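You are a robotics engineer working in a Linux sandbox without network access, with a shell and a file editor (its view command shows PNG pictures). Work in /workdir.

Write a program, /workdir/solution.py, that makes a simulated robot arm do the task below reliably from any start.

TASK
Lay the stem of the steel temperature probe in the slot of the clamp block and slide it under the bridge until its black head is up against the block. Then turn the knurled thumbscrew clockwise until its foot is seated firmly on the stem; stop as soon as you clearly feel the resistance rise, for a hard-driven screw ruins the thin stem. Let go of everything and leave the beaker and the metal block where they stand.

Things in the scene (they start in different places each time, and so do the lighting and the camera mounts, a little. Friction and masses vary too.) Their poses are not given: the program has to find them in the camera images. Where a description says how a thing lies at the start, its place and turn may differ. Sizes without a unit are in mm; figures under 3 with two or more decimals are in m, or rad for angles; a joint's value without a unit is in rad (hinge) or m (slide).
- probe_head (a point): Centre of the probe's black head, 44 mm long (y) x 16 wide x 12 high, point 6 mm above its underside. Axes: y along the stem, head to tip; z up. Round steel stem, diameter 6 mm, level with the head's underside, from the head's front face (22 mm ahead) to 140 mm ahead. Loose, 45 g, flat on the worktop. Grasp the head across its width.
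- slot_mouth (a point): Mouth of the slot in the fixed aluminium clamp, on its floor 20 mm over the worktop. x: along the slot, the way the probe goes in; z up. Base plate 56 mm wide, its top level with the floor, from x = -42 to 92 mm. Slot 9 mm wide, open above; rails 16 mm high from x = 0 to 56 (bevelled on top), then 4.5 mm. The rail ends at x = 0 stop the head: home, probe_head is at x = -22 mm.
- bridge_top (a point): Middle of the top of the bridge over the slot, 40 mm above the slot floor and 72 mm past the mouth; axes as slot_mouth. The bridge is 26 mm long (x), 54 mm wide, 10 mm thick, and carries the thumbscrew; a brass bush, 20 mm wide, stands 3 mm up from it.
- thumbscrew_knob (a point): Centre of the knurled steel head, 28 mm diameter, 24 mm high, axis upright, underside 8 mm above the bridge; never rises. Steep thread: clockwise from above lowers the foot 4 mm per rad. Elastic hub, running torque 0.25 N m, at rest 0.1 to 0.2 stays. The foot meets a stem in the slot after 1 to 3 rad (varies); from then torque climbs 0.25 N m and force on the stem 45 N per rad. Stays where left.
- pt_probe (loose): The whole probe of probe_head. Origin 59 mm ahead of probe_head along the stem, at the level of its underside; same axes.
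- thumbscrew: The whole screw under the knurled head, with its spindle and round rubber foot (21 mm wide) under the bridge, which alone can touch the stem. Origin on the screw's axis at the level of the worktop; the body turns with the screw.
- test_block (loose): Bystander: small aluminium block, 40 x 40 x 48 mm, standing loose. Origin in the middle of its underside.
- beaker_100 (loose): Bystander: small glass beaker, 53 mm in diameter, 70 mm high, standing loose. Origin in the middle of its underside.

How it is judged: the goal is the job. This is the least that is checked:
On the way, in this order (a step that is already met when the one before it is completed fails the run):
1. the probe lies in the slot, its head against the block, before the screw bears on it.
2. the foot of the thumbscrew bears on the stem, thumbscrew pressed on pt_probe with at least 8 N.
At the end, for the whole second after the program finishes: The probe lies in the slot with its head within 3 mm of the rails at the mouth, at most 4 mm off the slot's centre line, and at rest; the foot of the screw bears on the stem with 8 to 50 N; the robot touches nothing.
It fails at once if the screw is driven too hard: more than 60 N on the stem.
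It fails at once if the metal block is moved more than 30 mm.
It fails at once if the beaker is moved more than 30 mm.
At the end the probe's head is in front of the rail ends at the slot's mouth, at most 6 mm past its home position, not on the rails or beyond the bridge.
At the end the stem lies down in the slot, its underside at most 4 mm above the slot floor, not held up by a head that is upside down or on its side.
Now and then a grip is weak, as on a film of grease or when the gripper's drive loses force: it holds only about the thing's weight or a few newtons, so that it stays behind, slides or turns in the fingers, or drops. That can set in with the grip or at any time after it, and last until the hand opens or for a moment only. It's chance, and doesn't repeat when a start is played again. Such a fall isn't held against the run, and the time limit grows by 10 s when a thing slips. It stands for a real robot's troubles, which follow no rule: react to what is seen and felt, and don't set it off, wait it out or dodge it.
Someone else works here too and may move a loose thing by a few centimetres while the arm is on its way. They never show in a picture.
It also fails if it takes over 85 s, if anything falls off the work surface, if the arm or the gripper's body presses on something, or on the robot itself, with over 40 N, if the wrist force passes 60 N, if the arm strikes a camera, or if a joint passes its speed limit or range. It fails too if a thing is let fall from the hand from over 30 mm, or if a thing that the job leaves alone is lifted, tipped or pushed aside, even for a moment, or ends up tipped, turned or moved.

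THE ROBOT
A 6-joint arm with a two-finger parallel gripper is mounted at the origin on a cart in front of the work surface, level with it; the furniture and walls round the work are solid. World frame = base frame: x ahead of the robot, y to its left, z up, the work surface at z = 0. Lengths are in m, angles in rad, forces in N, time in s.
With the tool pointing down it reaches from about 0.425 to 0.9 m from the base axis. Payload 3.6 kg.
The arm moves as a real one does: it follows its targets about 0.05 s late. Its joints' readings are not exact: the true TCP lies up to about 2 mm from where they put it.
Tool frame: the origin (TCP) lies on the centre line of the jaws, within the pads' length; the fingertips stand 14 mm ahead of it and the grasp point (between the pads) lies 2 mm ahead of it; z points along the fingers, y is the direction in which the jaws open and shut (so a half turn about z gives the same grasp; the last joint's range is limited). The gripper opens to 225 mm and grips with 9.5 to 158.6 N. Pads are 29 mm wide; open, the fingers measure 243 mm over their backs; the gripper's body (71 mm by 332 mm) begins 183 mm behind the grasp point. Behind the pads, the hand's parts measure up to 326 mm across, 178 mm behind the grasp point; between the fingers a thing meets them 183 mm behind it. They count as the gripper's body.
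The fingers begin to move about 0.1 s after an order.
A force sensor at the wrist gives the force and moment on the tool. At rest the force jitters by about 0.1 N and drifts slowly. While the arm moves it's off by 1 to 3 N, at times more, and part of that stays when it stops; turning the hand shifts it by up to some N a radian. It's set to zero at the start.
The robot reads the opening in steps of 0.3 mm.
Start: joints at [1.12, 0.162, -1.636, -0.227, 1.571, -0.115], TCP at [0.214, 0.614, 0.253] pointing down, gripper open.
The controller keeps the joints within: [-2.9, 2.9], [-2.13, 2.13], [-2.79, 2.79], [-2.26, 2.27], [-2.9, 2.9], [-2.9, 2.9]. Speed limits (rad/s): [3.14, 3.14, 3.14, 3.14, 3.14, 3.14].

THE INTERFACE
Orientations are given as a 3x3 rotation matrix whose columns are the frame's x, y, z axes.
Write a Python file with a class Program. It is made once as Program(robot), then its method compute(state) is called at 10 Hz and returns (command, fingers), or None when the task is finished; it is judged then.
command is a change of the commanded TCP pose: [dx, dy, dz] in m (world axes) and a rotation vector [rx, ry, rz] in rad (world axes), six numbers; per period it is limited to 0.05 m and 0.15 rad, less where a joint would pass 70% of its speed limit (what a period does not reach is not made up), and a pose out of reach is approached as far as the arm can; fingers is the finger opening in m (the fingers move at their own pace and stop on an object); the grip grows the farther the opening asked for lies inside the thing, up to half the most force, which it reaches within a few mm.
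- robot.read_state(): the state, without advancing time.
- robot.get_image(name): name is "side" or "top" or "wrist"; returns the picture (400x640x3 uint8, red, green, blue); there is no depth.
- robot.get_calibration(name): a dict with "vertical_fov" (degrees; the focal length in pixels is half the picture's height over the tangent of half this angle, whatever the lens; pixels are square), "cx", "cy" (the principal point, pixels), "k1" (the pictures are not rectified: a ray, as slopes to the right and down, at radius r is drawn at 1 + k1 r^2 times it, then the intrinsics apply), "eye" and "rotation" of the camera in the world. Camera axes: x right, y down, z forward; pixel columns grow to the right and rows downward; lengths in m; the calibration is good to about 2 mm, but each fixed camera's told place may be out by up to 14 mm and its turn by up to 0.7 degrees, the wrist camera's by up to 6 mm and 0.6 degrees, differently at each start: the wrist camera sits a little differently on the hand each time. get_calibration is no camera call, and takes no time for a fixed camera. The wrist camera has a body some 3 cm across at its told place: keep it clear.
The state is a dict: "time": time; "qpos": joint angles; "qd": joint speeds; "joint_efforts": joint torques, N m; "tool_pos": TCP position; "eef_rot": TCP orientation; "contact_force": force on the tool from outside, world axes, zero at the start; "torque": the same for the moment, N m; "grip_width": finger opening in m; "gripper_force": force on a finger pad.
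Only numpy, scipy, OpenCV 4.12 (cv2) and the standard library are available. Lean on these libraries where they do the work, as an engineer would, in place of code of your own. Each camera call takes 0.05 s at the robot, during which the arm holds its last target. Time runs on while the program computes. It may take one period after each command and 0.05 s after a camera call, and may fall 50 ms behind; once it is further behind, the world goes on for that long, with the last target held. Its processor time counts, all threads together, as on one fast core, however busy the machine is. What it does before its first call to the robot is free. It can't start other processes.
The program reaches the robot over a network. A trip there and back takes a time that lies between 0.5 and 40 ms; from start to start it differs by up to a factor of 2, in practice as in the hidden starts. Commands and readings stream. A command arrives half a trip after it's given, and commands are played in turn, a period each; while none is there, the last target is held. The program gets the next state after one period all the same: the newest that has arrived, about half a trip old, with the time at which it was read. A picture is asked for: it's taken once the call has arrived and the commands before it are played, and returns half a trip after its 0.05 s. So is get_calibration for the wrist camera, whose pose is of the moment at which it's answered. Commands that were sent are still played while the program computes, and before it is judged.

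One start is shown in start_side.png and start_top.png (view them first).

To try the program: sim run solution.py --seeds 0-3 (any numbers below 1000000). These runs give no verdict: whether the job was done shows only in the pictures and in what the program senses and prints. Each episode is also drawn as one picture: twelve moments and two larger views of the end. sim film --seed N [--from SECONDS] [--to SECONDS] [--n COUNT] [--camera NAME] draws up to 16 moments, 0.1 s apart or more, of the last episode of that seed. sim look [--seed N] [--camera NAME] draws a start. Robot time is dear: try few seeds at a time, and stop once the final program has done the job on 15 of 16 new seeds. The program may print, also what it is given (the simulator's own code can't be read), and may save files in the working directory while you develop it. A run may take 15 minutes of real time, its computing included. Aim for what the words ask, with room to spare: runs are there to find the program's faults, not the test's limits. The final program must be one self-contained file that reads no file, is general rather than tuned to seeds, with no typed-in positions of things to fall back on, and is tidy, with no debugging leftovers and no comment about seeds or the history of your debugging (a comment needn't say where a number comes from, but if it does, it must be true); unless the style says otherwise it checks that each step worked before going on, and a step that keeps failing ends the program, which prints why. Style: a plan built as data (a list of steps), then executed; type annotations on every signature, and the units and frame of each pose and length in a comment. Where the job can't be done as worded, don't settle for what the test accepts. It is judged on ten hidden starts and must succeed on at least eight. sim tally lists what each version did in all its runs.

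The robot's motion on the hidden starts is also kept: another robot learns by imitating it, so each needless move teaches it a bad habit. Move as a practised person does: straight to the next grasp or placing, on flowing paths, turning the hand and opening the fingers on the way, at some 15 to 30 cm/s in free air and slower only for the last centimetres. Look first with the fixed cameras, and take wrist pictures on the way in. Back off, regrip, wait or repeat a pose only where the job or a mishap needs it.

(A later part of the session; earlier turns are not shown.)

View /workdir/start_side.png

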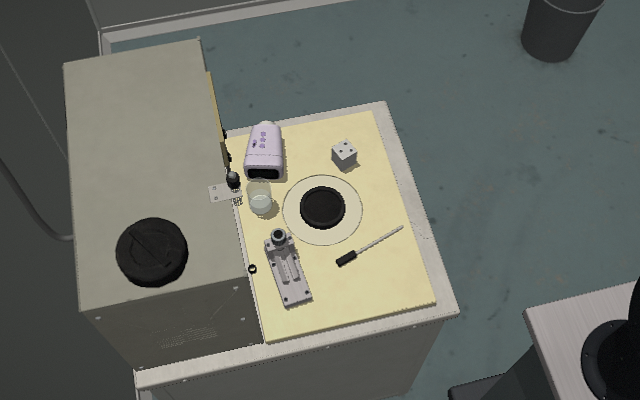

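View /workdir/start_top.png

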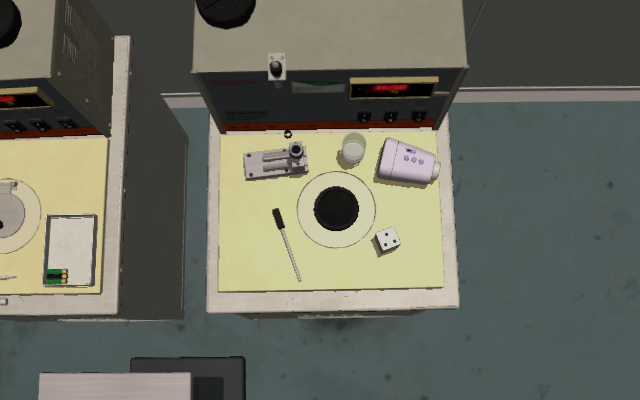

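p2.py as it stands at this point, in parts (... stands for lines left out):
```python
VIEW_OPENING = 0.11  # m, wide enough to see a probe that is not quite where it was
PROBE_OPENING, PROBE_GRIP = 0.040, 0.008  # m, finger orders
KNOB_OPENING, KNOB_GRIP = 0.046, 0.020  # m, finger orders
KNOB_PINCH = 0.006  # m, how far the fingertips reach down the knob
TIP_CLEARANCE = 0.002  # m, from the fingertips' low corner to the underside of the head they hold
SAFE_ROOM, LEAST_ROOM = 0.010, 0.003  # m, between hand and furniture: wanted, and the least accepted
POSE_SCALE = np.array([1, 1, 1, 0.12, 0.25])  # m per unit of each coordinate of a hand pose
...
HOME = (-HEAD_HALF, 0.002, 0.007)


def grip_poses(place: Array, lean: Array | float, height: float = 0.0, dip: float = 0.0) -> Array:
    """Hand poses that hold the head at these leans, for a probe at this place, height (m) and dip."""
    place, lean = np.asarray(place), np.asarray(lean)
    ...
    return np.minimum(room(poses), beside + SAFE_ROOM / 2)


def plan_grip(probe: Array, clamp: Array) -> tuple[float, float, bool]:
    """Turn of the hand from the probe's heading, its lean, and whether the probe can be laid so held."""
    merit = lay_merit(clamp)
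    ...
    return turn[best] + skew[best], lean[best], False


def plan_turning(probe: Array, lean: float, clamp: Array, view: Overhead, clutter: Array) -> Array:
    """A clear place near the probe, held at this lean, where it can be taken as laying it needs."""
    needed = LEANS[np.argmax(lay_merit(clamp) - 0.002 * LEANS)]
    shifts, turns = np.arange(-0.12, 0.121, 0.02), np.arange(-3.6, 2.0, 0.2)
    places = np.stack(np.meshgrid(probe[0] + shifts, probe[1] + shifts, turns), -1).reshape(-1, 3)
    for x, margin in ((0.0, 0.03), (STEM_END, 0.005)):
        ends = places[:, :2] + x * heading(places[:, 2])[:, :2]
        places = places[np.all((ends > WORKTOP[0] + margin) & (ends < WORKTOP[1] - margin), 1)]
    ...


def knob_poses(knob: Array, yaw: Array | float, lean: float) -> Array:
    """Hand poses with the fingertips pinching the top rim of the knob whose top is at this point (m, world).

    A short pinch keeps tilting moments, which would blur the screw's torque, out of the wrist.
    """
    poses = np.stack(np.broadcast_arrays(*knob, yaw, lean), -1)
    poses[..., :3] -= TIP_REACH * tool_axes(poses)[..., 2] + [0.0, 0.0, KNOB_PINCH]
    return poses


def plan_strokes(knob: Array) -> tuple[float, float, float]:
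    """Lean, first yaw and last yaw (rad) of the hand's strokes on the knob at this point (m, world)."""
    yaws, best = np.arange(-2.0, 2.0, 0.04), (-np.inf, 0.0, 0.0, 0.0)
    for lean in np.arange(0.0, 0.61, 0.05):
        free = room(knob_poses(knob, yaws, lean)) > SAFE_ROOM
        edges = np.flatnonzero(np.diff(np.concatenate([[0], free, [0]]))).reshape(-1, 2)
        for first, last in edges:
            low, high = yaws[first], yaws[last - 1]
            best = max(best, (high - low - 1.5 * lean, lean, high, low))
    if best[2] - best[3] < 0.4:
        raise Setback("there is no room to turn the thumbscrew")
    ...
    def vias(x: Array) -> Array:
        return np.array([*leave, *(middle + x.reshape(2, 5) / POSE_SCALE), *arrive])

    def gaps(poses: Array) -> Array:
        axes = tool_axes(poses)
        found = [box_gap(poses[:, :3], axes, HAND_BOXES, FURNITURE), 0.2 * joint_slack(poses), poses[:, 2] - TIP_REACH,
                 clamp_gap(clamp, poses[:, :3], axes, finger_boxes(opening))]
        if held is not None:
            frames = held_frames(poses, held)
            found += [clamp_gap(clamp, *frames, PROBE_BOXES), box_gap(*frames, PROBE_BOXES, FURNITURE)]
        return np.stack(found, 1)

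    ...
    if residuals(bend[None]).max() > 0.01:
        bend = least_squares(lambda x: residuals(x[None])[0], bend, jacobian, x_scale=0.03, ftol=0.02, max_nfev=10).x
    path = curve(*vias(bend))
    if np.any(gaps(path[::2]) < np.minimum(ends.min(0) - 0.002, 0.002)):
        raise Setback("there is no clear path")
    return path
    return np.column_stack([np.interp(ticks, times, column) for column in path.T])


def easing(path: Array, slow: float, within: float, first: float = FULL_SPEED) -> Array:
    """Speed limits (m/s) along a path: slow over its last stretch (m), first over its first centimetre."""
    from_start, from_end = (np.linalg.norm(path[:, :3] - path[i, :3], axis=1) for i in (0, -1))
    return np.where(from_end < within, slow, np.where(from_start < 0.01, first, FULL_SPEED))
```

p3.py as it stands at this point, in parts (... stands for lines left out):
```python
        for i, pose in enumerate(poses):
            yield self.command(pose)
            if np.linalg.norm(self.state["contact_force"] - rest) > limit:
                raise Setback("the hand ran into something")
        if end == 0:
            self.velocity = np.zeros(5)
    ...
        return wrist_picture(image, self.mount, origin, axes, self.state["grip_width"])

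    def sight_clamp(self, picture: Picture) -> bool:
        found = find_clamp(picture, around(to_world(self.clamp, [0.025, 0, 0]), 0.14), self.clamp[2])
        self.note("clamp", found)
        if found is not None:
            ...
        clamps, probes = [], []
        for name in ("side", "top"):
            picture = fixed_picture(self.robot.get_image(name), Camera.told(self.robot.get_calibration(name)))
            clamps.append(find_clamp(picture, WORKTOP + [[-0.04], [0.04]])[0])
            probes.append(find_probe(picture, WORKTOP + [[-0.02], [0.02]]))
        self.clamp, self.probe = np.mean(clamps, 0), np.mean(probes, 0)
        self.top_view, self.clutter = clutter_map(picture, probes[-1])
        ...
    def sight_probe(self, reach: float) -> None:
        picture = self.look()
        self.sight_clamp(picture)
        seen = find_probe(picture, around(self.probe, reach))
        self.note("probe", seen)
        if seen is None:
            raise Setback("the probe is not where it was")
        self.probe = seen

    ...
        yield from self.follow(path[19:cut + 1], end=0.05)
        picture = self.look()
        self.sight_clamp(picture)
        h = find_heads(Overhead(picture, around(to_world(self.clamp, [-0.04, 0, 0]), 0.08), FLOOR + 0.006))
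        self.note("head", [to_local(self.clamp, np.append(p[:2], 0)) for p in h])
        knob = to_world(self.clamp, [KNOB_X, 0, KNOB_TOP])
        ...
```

```bash
cd /workdir; python3 - <<'E'
s=open('p1.py').read()
a=s.index("def find_probe(");b=s.index("def fixed_picture")
s=s[:a]+'''def find_probe(picture: Picture, area: Array, base: float = 0.0, facing: Optional[float] = None) -> Optional[Array]:
    """The place of the probe lying at height base (m) with its head in the area; facing is its last known heading."""
    view = Overhead(picture, area + [[-0.1], [0.1]], base + HEAD_HEIGHT / 2)
    best, place = 0.015, None
    for head in find_heads(view):
        if np.any(head[:2] < area[0]) or np.any(head[:2] > area[1]):
            continue
        for turn in (head[2], head[2] + np.pi):
            evidence = max(stem_evidence(view, head[:2], turn + d, base) for d in np.arange(-0.08, 0.081, 0.02))
            if facing is not None and abs(wrap(turn - facing)) < 0.5:
                evidence += 0.03
            if evidence > best:
                best, place = evidence, np.array([head[0], head[1], wrap(turn)])
    return place


def head_front(picture: Picture) -> Optional[float]:
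    """How far ahead (m) of its proper place a held head meets the stem; the picture's frame is the probe's."""
    along = np.arange(0.0, 0.04, 0.00025)
    points = np.stack(np.meshgrid(along, [-0.001, 0.0, 0.001], [HEAD_HEIGHT]), -1)[:, :, 0]
    profile = cv2.remap(picture.grey, picture.camera.project(points).astype(np.float32), None, cv2.INTER_LINEAR).mean(0)
    dark, light = np.median(profile[:40]), np.median(profile[-48:])
    if light < 1.35 * dark + 8:
        return None
    # From ahead, the camera also sees the head's front face above the stem.
    eye = picture.camera.eye
    face = max(eye[0] - HEAD_HALF, 0.0) * 0.006 / eye[2]
    return float(along[np.argmax(profile > (dark + light) / 2)] - HEAD_HALF - face)


'''+s[b:]
s=s.replace('''    """A grey picture, the camera that took it (world), and a mask of pixels free of the hand."""''','''    """A grey picture, the camera that took it (world, unless said), and a mask of pixels free of the hand."""''')
s=s.replace("with the tool frame at origin (m, world)","with the tool frame at this origin (m) and axes")
s=s.replace('''    cells = np.array([seen[i] for i in marks])
    fit = least_squares(lambda p: (view.cells(to_world(p, CLAMP_MARKS[marks])) - cells).ravel(), place,
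                        loss="cauchy", f_scale=0.7, x_scale=[0.001, 0.001, 0.01], ftol=1e-4)
    agreed = int(np.sum(np.linalg.norm(fit.fun.reshape(-1, 2), axis=1) < 2.0))
    return (fit.x, agreed) if agreed >= 4 else None
''','''
    def misfit(guess: Array) -> Array:
        return (view.cells(to_world(guess, CLAMP_MARKS[marks])) - [seen[i] for i in marks]).ravel()

    fit = least_squares(misfit, place, loss="cauchy", f_scale=0.7, x_scale=[0.001, 0.001, 0.01], ftol=1e-4)
    return fit.x if np.sum(np.linalg.norm(fit.fun.reshape(-1, 2), axis=1) < 2.0) >= 4 else None
''').replace('''-> Optional[tuple[Array, int]]:
    """The clamp's place and how many of its marks bear it out; near is its heading, if known."""''','''-> Optional[Array]:
    """The clamp's place, from its dark marks in the area; near is its rough heading, if known."""''')
s=s.replace("TIP_REACH, TIP_HALF","SENSOR_BACK = 0.34  # m, from the TCP back along tool z to the force sensor\nTIP_REACH, TIP_HALF")
open('p1.py','w').write(s)

s=open('p2.py').read()
a=s.index("def plan_grip(");b=s.index("def plan_turning")
s=s[:a]+'''def plan_grip(probe: Array, base: float, clamp: Array, habit: float) -> Grip:
    """How to take the probe lying at height base (m); habit is the lean (rad) to keep to if it can be."""
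    merit = lay_merit(clamp)
    turns = wrap(probe[2]) - probe[2] + np.array([0.0, -2 * np.pi])
    if lies_free(probe, clamp):
        free = np.array([grip_room(grip_poses(probe + [0, 0, turn], LEANS), clamp) > SAFE_ROOM for turn in turns])
        enough = max(min(merit.max() - 0.002, SAFE_ROOM), LEAST_ROOM)
        scores = np.where(free & (merit >= enough), merit - 0.01 * np.abs(LEANS - habit), -1.0)
        if scores.max() > 0:
            i, j = np.unravel_index(scores.argmax(), scores.shape)
            return Grip(probe + [0, 0, turns[i]], base, LEANS[j], True)
    # Any grip will do to move the probe; jaws that come askew square it up as they shut.
    turn, skew, lean = (a.ravel() for a in np.meshgrid(turns, np.arange(-4, 5) * 0.08, np.arange(-6, 9) * 0.1))
    places = probe + np.outer(turn + skew, [0, 0, 1])
    rooms = grip_room(grip_poses(places, lean, base), clamp)
    cost = (4 * np.abs(skew) + np.abs(lean - 0.1) + 0.1 * np.abs(places[:, 2] - clamp[2])
            + 300 * np.maximum(1.5 * SAFE_ROOM - rooms, 0))
    best = cost.argmin()
    if rooms[best] < LEAST_ROOM:
        raise Setback("the hand cannot get at the probe's head")
    return Grip(places[best], base, lean[best], False)


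'''+s[b:]
s=s.replace('''def grip_poses(''','''@dataclass(frozen=True)
class Grip:
    """A way to take the probe by its head."""
    place: Array  # of the probe, with the hand's yaw as its heading
    base: float  # m, height of what the head lies on
    lean: float  # rad
    fit_to_lay: bool  # False if the probe must first be put down elsewhere and taken again

    @property
    def pose(self) -> Array:
        """The hand pose that takes it."""
        return grip_poses(self.place, self.lean, self.base)


def grip_poses(''',1)
s=s.replace('''def plan_grip(''','''def lies_free(probe: Array, clamp: Array) -> bool:
    """Whether a probe at this place lies flat on the worktop, clear of the clamp."""
    return clamp_gap(clamp, to_world(probe, np.zeros((1, 3))), place_axes(probe)[None], PROBE_BOXES)[0] > -0.002


def lies_in_slot(probe: Array, clamp: Array) -> bool:
    """Whether a probe at this place lies in the slot, far enough in to be pushed home."""
    x, y, _ = to_local(clamp, to_world(probe, [0, 0, 0]))
    return -0.064 < x < -0.016 and abs(y) < 0.006 and abs(wrap(probe[2] - clamp[2])) < 0.12


def plan_grip(''',1)
s=s.replace("""    needed = LEANS[np.argmax(lay_merit(clamp) - 0.002 * LEANS)]
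    shifts, turns = np.arange(-0.12, 0.121, 0.02), np.arange(-3.6, 2.0, 0.2)
    places = np.stack(np.meshgrid(probe[0] + shifts, probe[1] + shifts, turns), -1).reshape(-1, 3)
""","""    needed = LEANS[np.argmax(lay_merit(clamp) - 0.002 * LEANS)]
    xs, ys = (np.arange(low, high, 0.02) for low, high in WORKTOP.T)
    places = np.stack(np.meshgrid(xs, ys[np.abs(ys - probe[1]) < 0.17], np.arange(-3.6, 2.0, 0.2)), -1).reshape(-1, 3)
""")
s=s.replace("""            best = max(best, (high - low - 1.5 * lean, lean, high, low))""","""            best = max(best, (2 * min(high - low, GOOD_STROKE) + 0.2 * (high - low) - lean, lean, high, low))""").replace("np.arange(0.0, 0.61, 0.05):","np.arange(0.0, 0.46, 0.05):")
s=s.replace('''    """Lean, first yaw and last yaw (rad) of the hand's strokes on the knob at this point (m, world)."""''','''    """Lean, first yaw and last yaw (rad) of the hand's strokes on the knob at this point (m, world).

    Leaning lengthens the stroke but turns the force sensor's noise into noise on the torque.
    """''')
s=s.replace("TIP_CLEARANCE =","GOOD_STROKE = 1.15  # rad\nTIP_CLEARANCE =")
s=s.replace('''knob whose top is at this point (m, world).

    A short pinch keeps tilting moments, which would blur the screw's torque, out of the wrist.
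    """''','''knob whose top is at this point (m, world)."""''').replace("KNOB_PINCH = 0.006","KNOB_PINCH = 0.010").replace("pinching the top rim of the","round the")
s=s.replace('''box_gap(*frames, PROBE_BOXES, FURNITURE)]''','''box_gap(*frames, PROBE_BOXES, FURNITURE),
                      WORKTOP[1, 1] + 0.02 - (frames[0] + 0.05 * frames[1][..., 0])[:, 1]]''')
s=s.replace("""    if np.any(gaps(path[::2]) < np.minimum(ends.min(0) - 0.002, 0.002)):""","""    if np.any((gaps(path[::2]) < np.minimum(ends.min(0) - 0.002, 0.002))[:, :6]):""")
s=s.replace('''    def gaps(poses: Array) -> Array:
''','''    def gaps(poses: Array) -> Array:
        """Margins (m) that must be kept, then that of a held probe's middle inside the bench's edge."""
''')
s=s.replace(''', first: float = FULL_SPEED) -> Array:
    """Speed limits (m/s) along a path: slow over its last stretch (m), first over its first centimetre."""
    from_start, from_end = (np.linalg.norm(path[:, :3] - path[i, :3], axis=1) for i in (0, -1))
    return np.where(from_end < within, slow, np.where(from_start < 0.01, first, FULL_SPEED))
''',''', fast: float = FULL_SPEED) -> Array:
    """Speed limits (m/s) along a path: slow over its last stretch (m), fast before that."""
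    return np.where(np.linalg.norm(path[:, :3] - path[-1, :3], axis=1) < within, slow, fast)
''')
open('p2.py','w').write(s)
E
cat > p3.py <<'E'


# ------------------------------------------------------------------------------------- feel

TORQUE_SLOPE = 0.25  # N m per rad of the screw once its foot is on the stem
SEAT_TURN = 0.52  # rad past first touch at which to brake; the arm's lag makes it some 28 N
SLIP_TORQUE = 0.12  # N m; a turning screw takes about twice this
SCREW_SPEED = 0.7  # rad/s
WIND_UP = 0.1  # rad that the elastic hub takes up at the start of a stroke


class Screw:
    """What has been felt of the thumbscrew: a level running torque, then a steady climb."""

    def __init__(self) -> None:
        self.turned = 0.0  # rad, clockwise
        self.samples: list[tuple[float, float]] = []  # turn (rad), torque (N m)

    def past_touch(self, noise: float) -> float:
        """Likely turn (rad) since the foot met the stem, given the noise (N m) on one sample."""
        if len(self.samples) < 8:
            return 0.0
        turns, torques = np.array(self.samples).T
        touches = np.arange(0.8, max(3.4, self.turned + 0.3), 0.02)
        level = torques - TORQUE_SLOPE * np.maximum(turns - touches[:, None], 0)
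        misfit = np.minimum((level - np.median(level, axis=1, keepdims=True)) / noise, 4.0).clip(-3.0) ** 2
        likelihood = np.exp(-(misfit.sum(1) - misfit.sum(1).min()) / 2)
        return float(likelihood @ np.maximum(self.turned - touches, 0) / likelihood.sum())

    def forget(self, count: int) -> None:
        """Drop the latest samples, and the turn that went with them: the fingers were slipping."""
        self.turned = self.samples[-count][0] - SCREW_SPEED * PERIOD
        del self.samples[-count:]


# -------------------------------------------------------------------------------- execution

BUMP = 18.0  # N at the wrist that stops a move
TOUCH = 4.0  # N that tell that the head has met the rails
SLIP = 0.0016  # m by which the held head's front edge may seem to move


class Arm:
    """Sends hand poses to the robot a period at a time, and keeps what it senses."""

    def __init__(self, robot: Any, state: dict) -> None:
        self.robot, self.state = robot, state
        origin, axes = state["tool_pos"], state["eef_rot"]
        self.pose = np.append(origin, [np.arctan2(axes[1, 0], axes[0, 0]), 0.0])  # last hand pose asked for
        self.velocity = np.zeros(5)  # of that pose, per s
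        self.fingers = VIEW_OPENING  # m
        self.exit: list[Array] = []  # hand poses by which the next move must leave
        self.sent = (origin, axes)  # target TCP (m, world) and axes, friction lead included
        self.lead, self.friction = np.zeros(6), np.zeros(6)  # rad per joint
        self.free_readings: list[tuple[Array, Array]] = []  # tool axes and force (N, world), hand empty
        # The wrist camera in the tool frame: as the robot tells it, and as found.
        self.told_mount = Camera.told(robot.get_calibration("wrist")).moved(-axes.T @ origin, axes.T)
        self.mount = self.told_mount

    def sense(self, state: dict) -> None:
        """Take in a new state."""
        self.state = state
        if state["gripper_force"] < 0.5:
            self.free_readings.append((state["eef_rot"], state["contact_force"]))

    def command(self, pose: Array) -> Command:
        """The order that takes the hand to a pose in one period, with each joint's friction made up for."""
        before, after = joints(np.array([self.pose, pose]))
        friction = np.clip(self.friction + 8 * (after - before), -FRICTION_LEAD, FRICTION_LEAD)
        slow = np.clip(0.5 + (TAKE_OVER_SPEED - np.abs(after - before).max() / PERIOD) / 0.15, 0, 1)
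        self.lead = self.lead * np.exp(-slow * PERIOD / TAKE_OVER_TIME) + friction - self.friction
        origin, axes = tool_frame(after + self.lead)
        change = np.concatenate([origin - self.sent[0], Rotation.from_matrix(axes @ self.sent[1].T).as_rotvec()])
        self.pose, self.velocity = pose.copy(), (pose - self.pose) / PERIOD
        self.sent, self.friction = (origin, axes), friction
        return change, self.fingers

    def work_fingers(self, opening: float, periods: int) -> Motion:
        """Order an opening (m) and hold still for some periods."""
        self.fingers = opening
        for _ in range(periods):
            yield self.command(self.pose)

    def holds_head(self) -> bool:
        """Whether the fingers are as far apart as the head, lying flat, keeps them."""
        return 0.012 < self.state["grip_width"] < 0.018

    def onward(self) -> list[Array]:
        """The first vias of a move that flows on from what the hand is doing."""
        vias, self.exit = [self.pose, *self.exit], []
        return vias if len(vias) > 1 or not self.velocity.any() else [self.pose, self.pose + 0.2 * self.velocity]

    def follow(self, path: Array, speed: Array | float = FULL_SPEED, end: float = 0.0, loaded: bool = False,
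               give: Optional[Array] = None) -> Motion:
        """Follow a path, ending at a speed (m/s); give is a direction (world) in which to yield to force."""
        trail, shift, rest = [self.pose], np.zeros(5), self.state["contact_force"]
        for pose in timed(path, speed, float(np.linalg.norm(self.velocity[:3])), end):
            if give is not None:
                force = (self.state["contact_force"] - rest) @ give
                shift[:3] += 5e-5 * (force - np.clip(force, -2.0, 2.0)) * give
            yield self.command(pose + shift)
            trail.append(self.pose)
            if np.linalg.norm(self.state["contact_force"]) > BUMP:
                for back in trail[-2:-5:-1]:
                    yield self.command(back)
                yield self.command(self.pose)
                raise Setback("the hand ran into something")
            if loaded and not self.holds_head():
                for share in (0.6, 0.5, 0.0):
                    yield self.command(self.pose + share * PERIOD * self.velocity)
                raise Setback("the probe has left the fingers")
        if end == 0:
            self.velocity = np.zeros(5)

    def feel(self, direction: Array, reach: float) -> Motion:
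        """Creep in a direction (world) by up to reach (m); returns whether something stopped the hand."""
        step, rest, touched = 0.0007, self.state["contact_force"], False
        while reach > 0 and not touched:
            yield self.command(self.pose + np.append(step * direction, [0, 0]))
            reach, touched = reach - step, (rest - self.state["contact_force"]) @ direction > TOUCH
        self.velocity = np.zeros(5)
        return touched

    def force_offset(self) -> Array:
        """The force sensor's error (N): a part fixed in the tool frame, then a part fixed in the world."""
        axes, forces = (np.array(column) for column in zip(*self.free_readings))
        model = np.concatenate([axes, np.broadcast_to(np.eye(3), axes.shape)], 2).reshape(-1, 6)

        def misfit(offset: Array) -> Array:
            return np.concatenate([model @ offset - forces.ravel(), 0.3 * offset])

        return least_squares(misfit, np.zeros(6), loss="soft_l1", f_scale=0.7, ftol=1e-4).x

    def wrench(self, offset: Array) -> tuple[Array, float]:
        """Force (N, world) on the hand, and its torque (N m) about the upright through the fingertips."""
        axes = self.state["eef_rot"]
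        force = self.state["contact_force"] - axes @ offset[:3] - offset[3:]
        return force, float(self.state["torque"][2] - np.cross((SENSOR_BACK + TIP_REACH) * axes[:, 2], force)[2])

    def look(self) -> Picture:
        """A wrist picture, placed in the world."""
        image = self.robot.get_image("wrist")
        told = Camera.told(self.robot.get_calibration("wrist"))
        axes = told.axes @ self.told_mount.axes.T
        origin = told.eye - axes @ self.told_mount.eye
        # The picture is taken about 0.3 of the way from the last state to the answer that follows it.
        back = Rotation.from_matrix(self.state["eef_rot"] @ axes.T).as_rotvec()
        return wrist_picture(image, self.mount, origin + 0.7 * (self.state["tool_pos"] - origin),
                             Rotation.from_rotvec(0.7 * back).as_matrix() @ axes, self.state["grip_width"])

    def look_fixed(self, name: str) -> Picture:
        """A picture from a fixed camera."""
        return fixed_picture(self.robot.get_image(name), Camera.told(self.robot.get_calibration(name)))


class Job:
    """The steps of the job and what is known of the scene. A step that does not work raises Setback."""

    def __init__(self, arm: Arm) -> None:
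        self.arm = arm
        self.clamp, self.probe = np.zeros(3), np.zeros(3)  # places
        self.base = 0.0  # m, height of what the probe's head lies on
        self.fixed_clamps: dict[str, Array] = {}  # the clamp's place according to each fixed camera
        self.clutter: Optional[tuple[Overhead, Array]] = None
        self.grip = Grip(np.zeros(3), 0.0, 0.0, False)
        self.overhead = False  # whether the hand is already just over the probe
        self.front: Optional[float] = None  # m, head_front when the fingers shut
        self.home = False  # whether the head is thought to be against the rails
        self.strokes = (0.0, 0.0, 0.0)  # rad: lean, first yaw, last yaw
        self.screw = Screw()

    @property
    def knob(self) -> Array:
        """Middle of the knob's top (m, world)."""
        return to_world(self.clamp, [KNOB_X, 0.0, KNOB_TOP])

    def sight_clamp(self, picture: Picture) -> bool:
        """Refine the clamp's place from a wrist picture; returns whether it was seen."""
        seen = find_clamp(picture, around(to_world(self.clamp, [0.025, 0, 0]), 0.14), self.clamp[2])
        if seen is not None:
            self.clamp = seen
        return seen is not None

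    def sight_probe(self, reach: float) -> None:
        """Refine both places from a wrist picture, with the head within reach (m) of where it was."""
        picture = self.arm.look()
        self.sight_clamp(picture)
        seen = find_probe(picture, around(self.probe, reach), self.base, self.probe[2])
        if seen is None:
            raise Setback("the probe is not where it was")
        self.probe = seen

    def sight_held(self, picture: Picture) -> Optional[float]:
        """The head_front (m) of the probe in the hand."""
        taken = grip_poses(np.zeros(3), self.grip.lean)
        return head_front(replace(picture, camera=self.arm.mount.moved(taken[:3], tool_axes(taken))))

    def check_held(self, picture: Picture) -> None:
        """Make sure that the probe still sits in the fingers as it did when they shut."""
        front = self.sight_held(picture)
        if self.front is not None and (front is None or abs(front - self.front) > SLIP):
            raise Setback("the probe has moved in the fingers")

    def aim(self) -> Array:
        """Choose the grip from what is known now; returns its hand pose."""
        self.grip = plan_grip(self.probe, self.base, self.clamp, self.grip.lean)
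        return self.grip.pose

    def survey(self) -> Motion:
        """Find the wrist camera's mount from the pads, and the clamp and the probe with the fixed cameras."""
        arm, probes = self.arm, []
        mount = calibrate_mount(arm.robot.get_image("wrist"), arm.told_mount, arm.state["grip_width"])
        if mount is None:
            raise Setback("the wrist camera does not see the pads")
        arm.mount = mount
        for name in FIXED_CAMERAS:
            picture = arm.look_fixed(name)
            clamp, probe = find_clamp(picture, WORKTOP + [[-0.04], [0.04]]), find_probe(picture, WORKTOP + [[-0.03], [0.03]])
            if clamp is not None:
                self.fixed_clamps[name] = clamp
            if probe is not None:
                probes.append(probe)
                self.clutter = clutter_map(picture, probe)
        if not self.fixed_clamps or not probes:
            raise Setback("the fixed cameras do not see the " + ("clamp" if probes else "probe"))
        self.clamp, self.probe = mean_place(list(self.fixed_clamps.values())), mean_place(probes)
        yield from ()

    def grasp(self) -> Motion:
        """Come down on the head, looking on the way, and shut the fingers across its width."""
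        arm = self.arm
        if not self.overhead:
            pose, arm.fingers = self.aim(), VIEW_OPENING
            above = [raised(pose, 0.115, 0.02), raised(pose, 0.085, 0.005)]
            yield from arm.follow(route(arm.onward(), above, self.clamp, VIEW_OPENING), end=0.09)
            self.sight_probe(0.09)
        self.overhead, self.home = False, False
        pose, arm.fingers = self.aim(), PROBE_OPENING
        path = route(arm.onward(), [raised(pose, 0.04), raised(pose, 0.028)], self.clamp, PROBE_OPENING)
        yield from arm.follow(path, easing(path, 0.1, 0.04), end=0.05)
        self.sight_probe(0.06)
        pose = self.aim()
        path = route(arm.onward(), [raised(pose, 0.013), pose], self.clamp, PROBE_OPENING)
        yield from arm.follow(path, easing(path, 0.04, 0.012))
        yield from arm.work_fingers(PROBE_GRIP, 4)
        if not arm.holds_head():
            raise Setback("the fingers did not shut on the head")

    def put_down(self, place: Array, leave: Sequence[Array], arrive: Sequence[Array]) -> Motion:
        """Set the held probe down at a place; arrive holds offsets from the hand's last pose on the way there."""
        arm, pose = self.arm, grip_poses(place, self.grip.lean, 0.0005)
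        path = route(leave, [pose + offset for offset in arrive] + [pose], self.clamp, HEAD_WIDTH, self.grip.lean)
        yield from arm.follow(path, easing(path, 0.04, 0.008), loaded=True)
        yield from arm.work_fingers(PROBE_OPENING, 2)
        self.probe, self.base, self.overhead, arm.exit = place, 0.0, True, [raised(pose, 0.02)]

    def take_probe(self) -> Motion:
        """Take the probe with the lean that laying it needs, first moving it if it lies badly for that."""
        for _ in range(3):
            yield from self.grasp()
            if self.grip.fit_to_lay:
                self.front = self.sight_held(self.arm.look())
                return
            pose = self.arm.pose
            leave = [pose, raised(pose, 0.025)]
            if not lies_free(self.probe, self.clamp):
                drawn = pose - np.append(0.05 * heading(pose[3]), [0, 0])
                leave = [pose, raised(pose, 0.005), raised(drawn, 0.02), raised(drawn, 0.08)]
            place = plan_turning(self.grip.place, self.grip.lean, self.clamp, *self.clutter)
            yield from self.put_down(place, leave, [np.array([0, 0, 0.025, 0, 0])])
        raise Setback("no grip on the probe leaves room to lay it")

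    def carry_probe(self) -> Motion:
        """Lift the probe over whatever stands about and bring its stem over the slot."""
        arm, hover = self.arm, station_poses(self.clamp, HOVER, self.grip.lean)
        path = route([arm.pose, raised(arm.pose, 0.085)], [raised(hover, 0.015), hover], self.clamp, HEAD_WIDTH, self.grip.lean)
        lifted = np.argmax(path[:, 2] > path[0, 2] + 0.04)
        yield from arm.follow(path[:lifted + 1], end=0.12, loaded=True)
        picture = arm.look()
        self.check_held(picture)
        yield from arm.follow(path[lifted:], end=0.03, loaded=True)

    def lay_probe(self) -> Motion:
        """Lower the stem into the slot tip first, slide it in as far as the hand has room, and let go."""
        arm, picture = self.arm, self.arm.look()
        self.check_held(picture)
        if not self.sight_clamp(picture):
            raise Setback("the wrist camera does not see the clamp")
        lean, along = self.grip.lean, heading(self.clamp[2])
        right_home = room(station_poses(self.clamp, HOME, lean)[None])[0] > 2 * LEAST_ROOM
        stop = (HOME[0] - 0.0015, *HOME[1:]) if right_home else RESTING
        entry, under, last = (station_poses(self.clamp, station, lean) for station in (ENTRY, UNDER, stop))
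        path = curve(arm.pose, (arm.pose + entry) / 2, entry, (entry + under) / 2, under, last)
        if room(path[::4]).min() < LEAST_ROOM / 2:
            raise Setback("at this lean the hand has no room at the slot")
        yield from arm.follow(path, easing(path, 0.02, 0.003, 0.07), end=0.007 * right_home, loaded=True,
                              give=heading(self.clamp[2] + np.pi / 2))
        self.home = right_home and (yield from arm.feel(along, 0.006))
        self.probe = np.append(to_world(self.clamp, [stop[0], 0, 0])[:2], self.clamp[2])
        yield from arm.work_fingers(0.028, 2)
        self.overhead, arm.exit = True, [raised(arm.pose, 0.02, 0.05)]

    def push_home(self) -> Motion:
        """If the head is short of the rails, push it up to them from behind with the shut fingertips."""
        if self.home:
            return
        arm, along = self.arm, heading(self.clamp[2])
        rear = to_local(self.clamp, to_world(self.probe, [-HEAD_HALF, 0, 0]))[0]
        behind, last = push_pose(self.clamp, rear - 0.008), push_pose(self.clamp, -2 * HEAD_HALF - 0.0015)
        if self.overhead:
            path = curve(arm.pose, behind)
        else:
            arm.fingers = 0.0
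            path = route(arm.onward(), [raised(behind, 0.02, 0.04), behind], self.clamp, 0.0)
        self.overhead, arm.exit = False, []
        yield from arm.follow(path, easing(path, 0.08, 0.015))
        yield from arm.work_fingers(0.0, 2)
        path = curve(behind, last)
        yield from arm.follow(path, easing(path, 0.02, 0.003, 0.05), end=0.007)
        self.home = yield from arm.feel(along, 0.006)
        arm.exit = [arm.pose - np.append(0.008 * along, [0, 0]), raised(arm.pose, 0.02, 0.05)]

    def reach_knob(self) -> Motion:
        """Bring the open fingers round the knob, and see on the way that the head is home."""
        arm, self.overhead = self.arm, False
        self.strokes = lean, first, _ = plan_strokes(self.knob)
        start = knob_poses(self.knob, first, lean)
        path = route(arm.onward(), [raised(start, 0.035, 0.02), raised(start, 0.022, 0.008)], self.clamp, KNOB_OPENING)
        arm.fingers = KNOB_OPENING
        yield from arm.follow(path, end=0.05)
        picture = arm.look()
        self.sight_clamp(picture)
        home = to_world(self.clamp, [HOME[0], 0.0, 0.0])
        heads = find_heads(Overhead(picture, around(home, 0.08), FLOOR + HEAD_HEIGHT / 2))
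        offsets = [to_local(self.clamp, to_world(head, [0, 0, 0])) - [HOME[0], 0, 0] for head in heads]
        if not (any(abs(x) < 0.0025 and abs(y) < 0.004 for x, y, _ in offsets) if offsets else self.home):
            raise Setback("the head is not up against the block")
        start = knob_poses(self.knob, first, lean)
        yield from arm.follow(curve(*arm.onward(), raised(start, 0.012), start), 0.08)

    def stroke(self, axis: Array) -> Motion:
        """Turn the held knob for one stroke, moving axis (m, world) to where it is felt; returns whether it is seated."""
        arm, screw, (lean, _, last) = self.arm, self.screw, self.strokes
        offset, noise = arm.force_offset(), 0.02 + 0.1 * np.sin(lean)
        full, count, seated = SCREW_SPEED * PERIOD, 0, False
        screw.turned -= WIND_UP
        while arm.pose[3] - 1.5 * full > last - 0.02 and not seated:
            step = full if count else full / 2
            axis += 2e-5 * arm.wrench(offset)[0]
            yield arm.command(knob_poses(axis, arm.pose[3] - step, lean))
            screw.turned, count = screw.turned + step, count + 1
            force, torque = arm.wrench(offset)
            if np.linalg.norm(force) > 2.2 * BUMP:
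                break
            if count > 2:  # by now the hand has stopped gathering speed
                screw.samples.append((screw.turned, torque))
            if count > 4 and np.mean([sample[1] for sample in screw.samples[-3:]]) < SLIP_TORQUE:
                screw.forget(3)
                print("the fingers slip on the knob; gripping it again")
                break
            seated = screw.past_touch(noise) > SEAT_TURN
        yield arm.command(knob_poses(axis, arm.pose[3] - full / 2, lean))
        screw.turned += full / 2
        return seated

    def seat_screw(self) -> Motion:
        """Turn the knob clockwise, stroke by stroke, until the resistance has clearly risen."""
        arm, axis, (lean, first, last) = self.arm, self.knob, self.strokes
        for _ in range(int(4.0 / (first - last - 0.2)) + 4):
            yield from arm.work_fingers(KNOB_GRIP, 4)
            if not 0.024 < arm.state["grip_width"] < 0.031:
                raise Setback("the fingers did not shut on the knob")
            seated = yield from self.stroke(axis)
            if self.probe_rest: yield from arm.work_fingers(KNOB_GRIP, 6)
            yield from arm.work_fingers(KNOB_OPENING, 2)
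            if self.probe_rest: yield from arm.work_fingers(KNOB_OPENING, 5)
            if seated:
                return
            if self.screw.turned > 4.4:
                break
            yield from arm.follow(knob_poses(axis, np.linspace(arm.pose[3], first, 60), lean))
        raise Setback("the resistance of the screw does not rise")
    probe_rest = True

    def withdraw(self) -> Motion:
        """Lift the open hand clear of the knob."""
        yield from self.arm.follow(curve(self.arm.pose, raised(self.arm.pose, 0.02, 0.025)))

    def look_again(self) -> Motion:
        """Recovery: wait a period before the survey is repeated; returns the step to go on from."""
        yield from self.arm.work_fingers(self.arm.state["grip_width"], 1)
        return "survey the bench"

    def leave_knob(self) -> Motion:
        """Recovery: let go of the knob and rise; returns the step to go on from."""
        yield from self.arm.work_fingers(KNOB_OPENING, 2)
        self.arm.exit = [raised(self.arm.pose, 0.02, 0.025)]
        if self.screw.turned > 4.4:
            raise Setback("the screw has turned past its whole travel")
        return "reach the knob"

    def find_loose_probe(self) -> bool:
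        """Look for the probe with every camera; returns whether it was found."""
        for name in ("wrist", *reversed(self.fixed_clamps)):
            picture = self.arm.look() if name == "wrist" else self.arm.look_fixed(name)
            if name != "wrist":  # the clamp, seen from close by since, tells this camera's error
                error = np.append((self.clamp - self.fixed_clamps[name])[:2], 0.0)
                picture = replace(picture, camera=picture.camera.moved(error, np.eye(3)))
            for base in (FLOOR, 0.0):
                area = around(self.knob, 0.2) if base else WORKTOP + [[-0.02], [0.03]]
                probe = find_probe(picture, area, base)
                if probe is None:
                    continue
                head = to_local(self.clamp, to_world(probe, [0, 0, 0]))
                on_plate = np.all(np.abs(head[:2] - CLAMP_BOXES[0].mean(0)[:2]) < [0.09, 0.03])
                if on_plate or not base:
                    self.probe, self.base = probe, base
                    return True
        return False

    def regain_probe(self) -> Motion:
        """Recovery: put the probe down if it is still held, and find it; returns the step to go on from."""
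        arm, self.home, self.overhead = self.arm, False, False
        if arm.holds_head():
            pose, place = arm.pose, self.grip.place
            if np.linalg.norm(pose[:2] - self.grip.pose[:2]) < 0.03:
                yield from self.put_down(place, [pose], [np.array([0, 0, 0.015, 0, 0])])
                return "take the probe"
            # Back out of the slot, rise until even a hanging probe is clear, and draw it down flat.
            depth = max(to_local(self.clamp, held_frames(pose, self.grip.lean)[0])[0] - ENTRY[0], 0.0)
            out = pose - np.append(depth * (pose[2] < FLOOR + 0.05) * heading(pose[3]), [0, 0])
            arrive = [np.append(0.07 * heading(place[2])[:2], [0.16, 0, 0]), np.array([0, 0, 0.08, 0, 0])]
            yield from self.put_down(place, [pose, out, raised(out, 0.02), raised(out, max(0.19 - pose[2], 0.03))], arrive)
            self.overhead = False
            return "take the probe"
        arm.fingers = PROBE_OPENING
        if arm.pose[2] < 0.09:
            yield from arm.follow(route(arm.onward(), [raised(arm.pose, 0.03, 0.04)], self.clamp, PROBE_OPENING))
        yield from arm.work_fingers(PROBE_OPENING, 2)
        if not self.find_loose_probe():
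            aside = np.array([WORKTOP[:, 0].mean(), WORKTOP[1, 1] + 0.1, 0.2, -np.pi / 2, 0.3])
            arm.fingers = VIEW_OPENING
            yield from arm.follow(route(arm.onward(), [aside], self.clamp, VIEW_OPENING))
            if not self.find_loose_probe():
                raise Setback("no camera sees the probe")
        return "push the head home" if self.base and lies_in_slot(self.probe, self.clamp) else "take the probe"


@dataclass(frozen=True)
class Step:
    """One step of the plan, and what to do when it does not work."""
    name: str
    action: Callable[[Job], Motion]
    recovery: Callable[[Job], Motion]  # returns the name of the step to go on from
    tries: int = 4


PLAN = [
    Step("survey the bench", Job.survey, Job.look_again),
    Step("take the probe", Job.take_probe, Job.regain_probe),
    Step("carry it to the slot", Job.carry_probe, Job.regain_probe),
    Step("lay it in the slot and slide it in", Job.lay_probe, Job.regain_probe),
    Step("push the head home", Job.push_home, Job.regain_probe),
    Step("reach the knob", Job.reach_knob, Job.regain_probe),
    Step("seat the screw", Job.seat_screw, Job.leave_knob),
    Step("let go", Job.withdraw, Job.leave_knob, tries=1),
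]


def execute(job: Job, plan: Sequence[Step]) -> Motion:
    """Work through a plan; a step that keeps failing ends the job, with the reason printed."""
    names, failures, index, recovering = [step.name for step in plan], [0] * len(plan), 0, False
    while index < len(plan):
        step = plan[index]
        try:
            if recovering:
                index, recovering = names.index((yield from step.recovery(job))), False
            else:
                yield from step.action(job)
                index += 1
        except Setback as setback:
            failures[index], recovering = failures[index] + 1, True
            print(f"{job.arm.state['time']:.1f} s, {step.name}: {setback}")
            if failures[index] >= step.tries:
                print(f"Stopped: could not {step.name}.")
                return
    print("Done: the probe is home and the screw is seated on its stem.")


class Program:
    """Runs PLAN, one command per period."""

    def __init__(self, robot: Any) -> None:
        self.robot = robot
        self.job: Optional[Job] = None
        self.commands: Optional[Motion] = None

    def compute(self, state: dict) -> Optional[Command]:
        """The next command and finger opening (m), or None when the job is over."""
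        if self.job is None:
            self.job = Job(Arm(self.robot, state))
            self.commands = execute(self.job, PLAN)
        self.job.arm.sense(state)
        return next(self.commands, None)
E
python3 - <<'E'
s=open('/workdir/p1.py').read()
s=s.replace('''def corners(''','''def mean_place(places: Sequence[Array]) -> Array:
    """The mean of several sightings of a place; the last one settles which way it faces."""
    stack = np.array(places)
    return np.append(stack[:, :2].mean(0), stack[-1, 2] + wrap(2 * (stack[:, 2] - stack[-1, 2])).mean() / 2)


def corners(''',1).replace("PERIOD = 0.1  # s\n",'PERIOD = 0.1  # s\nFIXED_CAMERAS = ("side", "top")\n')
open('/workdir/p1.py','w').write(s)
E
cat > devtail.py <<'E'

import pickle,os,traceback
np.set_printoptions(precision=4,suppress=True,linewidth=200)
REC=dict(img=[],log=[],t=[]);CUR={}
def note(*a): print('%.1f'%CUR['st']['time'],*a)
def spy(owner,name,show):
    f=getattr(owner,name) if not isinstance(owner,dict) else owner[name]
    def g(*a,**k):
        r=f(*a,**k);m=show(a,r)
        if m is not None: note(name,m)
        return r
    owner.__setitem__(name,g) if isinstance(owner,dict) else setattr(owner,name,g)
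G=globals()
spy(G,'find_clamp',lambda a,r:str(r) if len(a)>2 else None)
spy(G,'find_probe',lambda a,r:str(r) if len(a)>2 else None)
spy(G,'plan_grip',lambda a,r:'%.0f %s'%(np.degrees(r.lean),r.fit_to_lay))
spy(G,'head_front',lambda a,r:str(r and round(r*1e3,2)))
spy(G,'plan_strokes',lambda a,r:np.round(r,2))
spy(G,'find_heads',lambda a,r:[to_local(CUR['job'].clamp,np.append(h[:2],0))*1e3 for h in r] if a[0].height>.02 else None)
spy(Screw,'past_touch',lambda a,r:REC['t'].append((CUR['st']['time'],a[0].turned,a[0].samples[-1][1] if a[0].samples else 0,r)))
_feel=Arm.feel
def feel(s,*a):
    p=s.pose.copy();r=yield from _feel(s,*a);note('feel',r,'%.1f'%(np.linalg.norm(s.pose-p)*1e3));return r
Arm.feel=feel
class _Robot:
    def __init__(s,r): s.r=r
    def get_calibration(s,n):
        c=s.r.get_calibration(n)
        if n=='top': REC['key']='%.6f'%c['eye'][0]
        if REC['img']: REC['img'][-1].setdefault('cal',c)
        return c
    def get_image(s,n):
        im=s.r.get_image(n);j=CUR.get('job');REC['img'].append(dict(name=n,im=im,st=CUR['st'],lean=j and j.grip.lean,clamp=j and j.clamp,probe=j and j.probe));return im
_P=Program
exec(open('hook.py').read())
class Program(_P):
    def __init__(s,robot): super().__init__(_Robot(robot))
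    def compute(s,st):
        CUR['st']=st;CUR['job']=s.job
        try: c=super().compute(st)
        except Exception: print(traceback.format_exc()); c=None
        REC['log'].append((st,s.job.arm.pose.copy(),s.job.arm.fingers))
        if c is None:
            for n in('top','side','wrist'): s.robot.get_image(n); s.robot.get_calibration(n)
            a=s.job.arm;REC['mount']=(a.mount.__dict__,a.told_mount.__dict__);REC['offset']=a.force_offset();REC['samples']=s.job.screw.samples
            print('KEY',REC['key']); pickle.dump(REC,open(f"d/r_{REC['key']}.pk",'wb'));return None
        return hook(s,st,c)
E
echo "def hook(s,st,c): return c" > hook.py
cat > tp.py <<'E'
import sys,pickle,numpy as np,cv2
I=[]
for s in sys.argv[1:]:
    r=pickle.load(open(f'd/r{s}.pk','rb'));T=np.array(r['t']);S=np.array(r['samples']);im=np.full((300,640,3),255,'u1')
    for v in np.arange(0,.61,.1): y=int(280-v*450);cv2.line(im,(0,y),(640,y),(200,200,200));cv2.putText(im,'%.1f'%v,(0,y),0,.4,(0,0,0))
    for v in range(1,5): cv2.line(im,(v*150,0),(v*150,300),(200,200,200))
    if len(S):
      for k in np.split(S,np.flatnonzero(np.diff(S[:,0])>.08)+1): cv2.polylines(im,[np.c_[k[:,0]*150,280-k[:,1]*450].astype('i4')],0,(0,0,255),2)
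      cv2.polylines(im,[np.c_[T[:,1]*150,280-T[:,3]*.25*450].astype('i4')],0,(0,160,0))
    L=r['log'];o=r['offset'];mz=[]
    for st,p,f in L:
        R=st['eef_rot'];F=st['contact_force']-R@o[:3]-o[3:];mz.append(st['torque'][2]-np.cross(.354*R[:,2],F)[2])
    mz=np.array(mz);f=np.array([l[2] for l in L]);rest=[]
    for i in np.flatnonzero((f[:-1]==.02)&(f[1:]==.046))+1:
        if np.allclose(L[i-5][1],L[min(i+5,len(L)-1)][1]): rest.append('%.2f'%(mz[i-2:i+2].mean()-mz[i+4:i+8].mean()))
    cv2.putText(im,s+' rest '+' '.join(rest),(40,25),0,.6,(0,0,0));I.append(im)
I+=[I[0]*0]*(-len(I)%3);cv2.imwrite('t.png',np.vstack([np.hstack(I[i:i+3]) for i in range(0,len(I),3)]))
E
./go.sh 0-5; python3 tp.py 0 1 2 3 4 5
```

View /workdir/t.png

```text
seed 0: ran (40.0 s, 0.17 s of it while the program computed)
  peaks (forces smoothed over 0.04 s; joint_speed as a share of its limit): {'wrist_N': 17.48, 'joint_speed': 0.53}
  printed:
    0.0 plan_grip 0 False
    4.3 find_clamp None
    4.3 find_probe [ 0.3656 -0.2688 -0.1691]
    4.3 plan_grip 0 False
    5.0 find_clamp None
    5.0 find_probe [ 0.3656 -0.2691 -0.1768]
    5.0 plan_grip 0 False
    8.3 plan_grip 27 True
    9.7 find_clamp [ 0.5923 -0.2712 -1.7836]
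    9.7 find_probe [ 0.4004 -0.2703 -1.8071]
    9.7 plan_grip 28 True
    10.8 head_front -0.5
    11.4 head_front -0.5
    12.9 head_front 0.0
    12.9 find_clamp [ 0.5919 -0.2704 -1.7833]
    16.9 feel True 3.5
    16.9 plan_strokes [ 0.35  0.48 -0.72]
    19.5 find_clamp [ 0.5923 -0.2714 -1.7827]
    19.5 find_heads [array([-22.3178,  -0.2738,   0.    ])]
    Done: the probe is home and the screw is seated on its stem.
    KEY 0.232018
seed 1: ran (30.88 s, 0.2 s of it while the program computed)
  peaks (forces smoothed over 0.04 s; joint_speed as a share of its limit): {'wrist_N': 8.88, 'joint_speed': 0.54}
  printed:
    0.0 plan_grip 13 True
    4.5 find_clamp None
    4.5 find_probe [ 0.4764 -0.3365 -2.9273]
    4.5 plan_grip 13 True
    5.2 find_clamp None
    5.2 find_probe [ 0.4772 -0.337  -2.9377]
    5.2 plan_grip 13 True
    6.4 head_front 0.4
    7.0 head_front 0.4
    9.0 head_front 0.4
    9.0 find_clamp [ 0.5582 -0.286  -1.373 ]
    13.2 feel True 3.5
    13.2 plan_strokes [ 0.35  0.52 -0.68]
    15.5 find_clamp [ 0.5587 -0.2868 -1.3738]
    15.5 find_heads [array([-22.5281,  -0.605 ,   0.    ])]
    Done: the probe is home and the screw is seated on its stem.
    KEY 0.221900
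seed 2: ran (29.62 s, 0.13 s of it while the program computed)
  peaks (forces smoothed over 0.04 s; joint_speed as a share of its limit): {'wrist_N': 18.41, 'joint_speed': 0.53}; upsets: ['pt_probe was moved 19 mm at 3.9 s']
  printed:
    0.0 plan_grip 28 True
    4.3 find_clamp [ 0.6006 -0.2691 -1.7508]
    4.3 find_probe [ 0.4019 -0.2853 -1.7777]
    4.3 plan_grip 33 True
    5.1 find_clamp None
    5.1 find_probe [ 0.4018 -0.2855 -1.7644]
    5.1 plan_grip 33 True
    6.3 head_front -1.0
    6.9 head_front -0.25
    8.4 head_front -0.75
    8.4 find_clamp [ 0.6002 -0.2687 -1.7495]
    10.9 feel True 3.5
    11.1 plan_strokes [ 0.4   0.48 -0.72]
    13.6 find_clamp [ 0.6008 -0.27   -1.7502]
    13.6 find_heads [array([-22.2169,  -0.2988,   0.    ])]
    Done: the probe is home and the screw is seated on its stem.
    KEY 0.215185
seed 3: ran (35.71 s, 0.2 s of it while the program computed)
  peaks (forces smoothed over 0.04 s; joint_speed as a share of its limit): {'wrist_N': 10.67, 'joint_speed': 0.53}; upsets: ['pt_probe was moved 25 mm at 3.6 s']
  printed:
    0.0 plan_grip 36 True
    4.9 find_clamp [ 0.5604 -0.2964 -1.536 ]
    4.9 find_probe [ 0.3775 -0.3735  1.0191]
    4.9 plan_grip 36 True
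    5.8 find_clamp [ 0.561  -0.2974 -1.5322]
    5.8 find_probe [ 0.3779 -0.3744  1.0249]
    5.8 plan_grip 36 True
    7.0 head_front -1.75
    7.6 head_front -1.75
    10.3 head_front -1.75
    10.3 find_clamp [ 0.5606 -0.2963 -1.5377]
    12.9 feel True 4.2
    13.1 plan_strokes [ 0.3   0.52 -0.64]
    15.5 find_clamp [ 0.5607 -0.2969 -1.5368]
    15.5 find_heads [array([-22.6296,   0.624 ,   0.    ])]
    Done: the probe is home and the screw is seated on its stem.
    KEY 0.229505
seed 4: ran (35.06 s, 0.16 s of it while the program computed)
  peaks (forces smoothed over 0.04 s; joint_speed as a share of its limit): {'wrist_N': 11.54, 'joint_speed': 0.54}
  printed:
    0.0 plan_grip 0 False
    4.3 find_clamp None
    4.3 find_probe [ 0.3643 -0.2673 -0.0216]
    4.3 plan_grip 6 False
    5.2 find_clamp None
    5.2 find_probe [ 0.3646 -0.2676 -0.0201]
    5.2 plan_grip 6 False
    7.9 plan_grip 31 True
    9.2 find_clamp None
    9.2 find_probe [ 0.3608 -0.3699  0.2029]
    9.2 plan_grip 31 True
    10.4 head_front -1.0
    11.0 head_front -1.0
    13.4 head_front -1.0
    13.4 find_clamp [ 0.5854 -0.2845 -1.7567]
    17.4 feel True 3.5
    17.4 plan_strokes [ 0.35  0.52 -0.68]
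    20.0 find_clamp [ 0.5854 -0.2847 -1.7569]
    20.0 find_heads [array([-22.5293,   0.2285,   0.    ])]
    Done: the probe is home and the screw is seated on its stem.
    KEY 0.225731
seed 5: ran (28.95 s, 0.12 s of it while the program computed)
  peaks (forces smoothed over 0.04 s; joint_speed as a share of its limit): {'wrist_N': 15.65, 'joint_speed': 0.52}
  printed:
    0.0 plan_grip 33 True
    4.3 find_clamp [ 0.5641 -0.2716 -1.6798]
    4.3 find_probe [ 0.4148 -0.2647 -1.8794]
    4.3 plan_grip 33 True
    5.1 find_clamp None
    5.1 find_probe [ 0.4145 -0.2649 -1.8823]
    5.1 plan_grip 33 True
    6.2 head_front -0.75
    6.8 head_front -0.75
    8.2 head_front -0.75
    8.2 find_clamp [ 0.5621 -0.2706 -1.6667]
    10.6 feel True 2.8
    10.8 plan_strokes [ 0.25  0.52 -0.68]
    13.3 find_clamp [ 0.5631 -0.2708 -1.6675]
    13.3 find_heads [array([-22.7361,  -0.6288,   0.    ])]
    Done: the probe is home and the screw is seated on its stem.
    KEY 0.202663
seed 0 drawn, picture: /workdir/pics/film_65_0.png
seed 1 drawn, picture: /workdir/pics/film_65_1.png
seed 2 drawn, picture: /workdir/pics/film_65_2.png
seed 3 drawn, picture: /workdir/pics/film_65_3.png
seed 4 drawn, picture: /workdir/pics/film_65_4.png
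seed 5 drawn, picture: /workdir/pics/film_65_5.png
6 run
```

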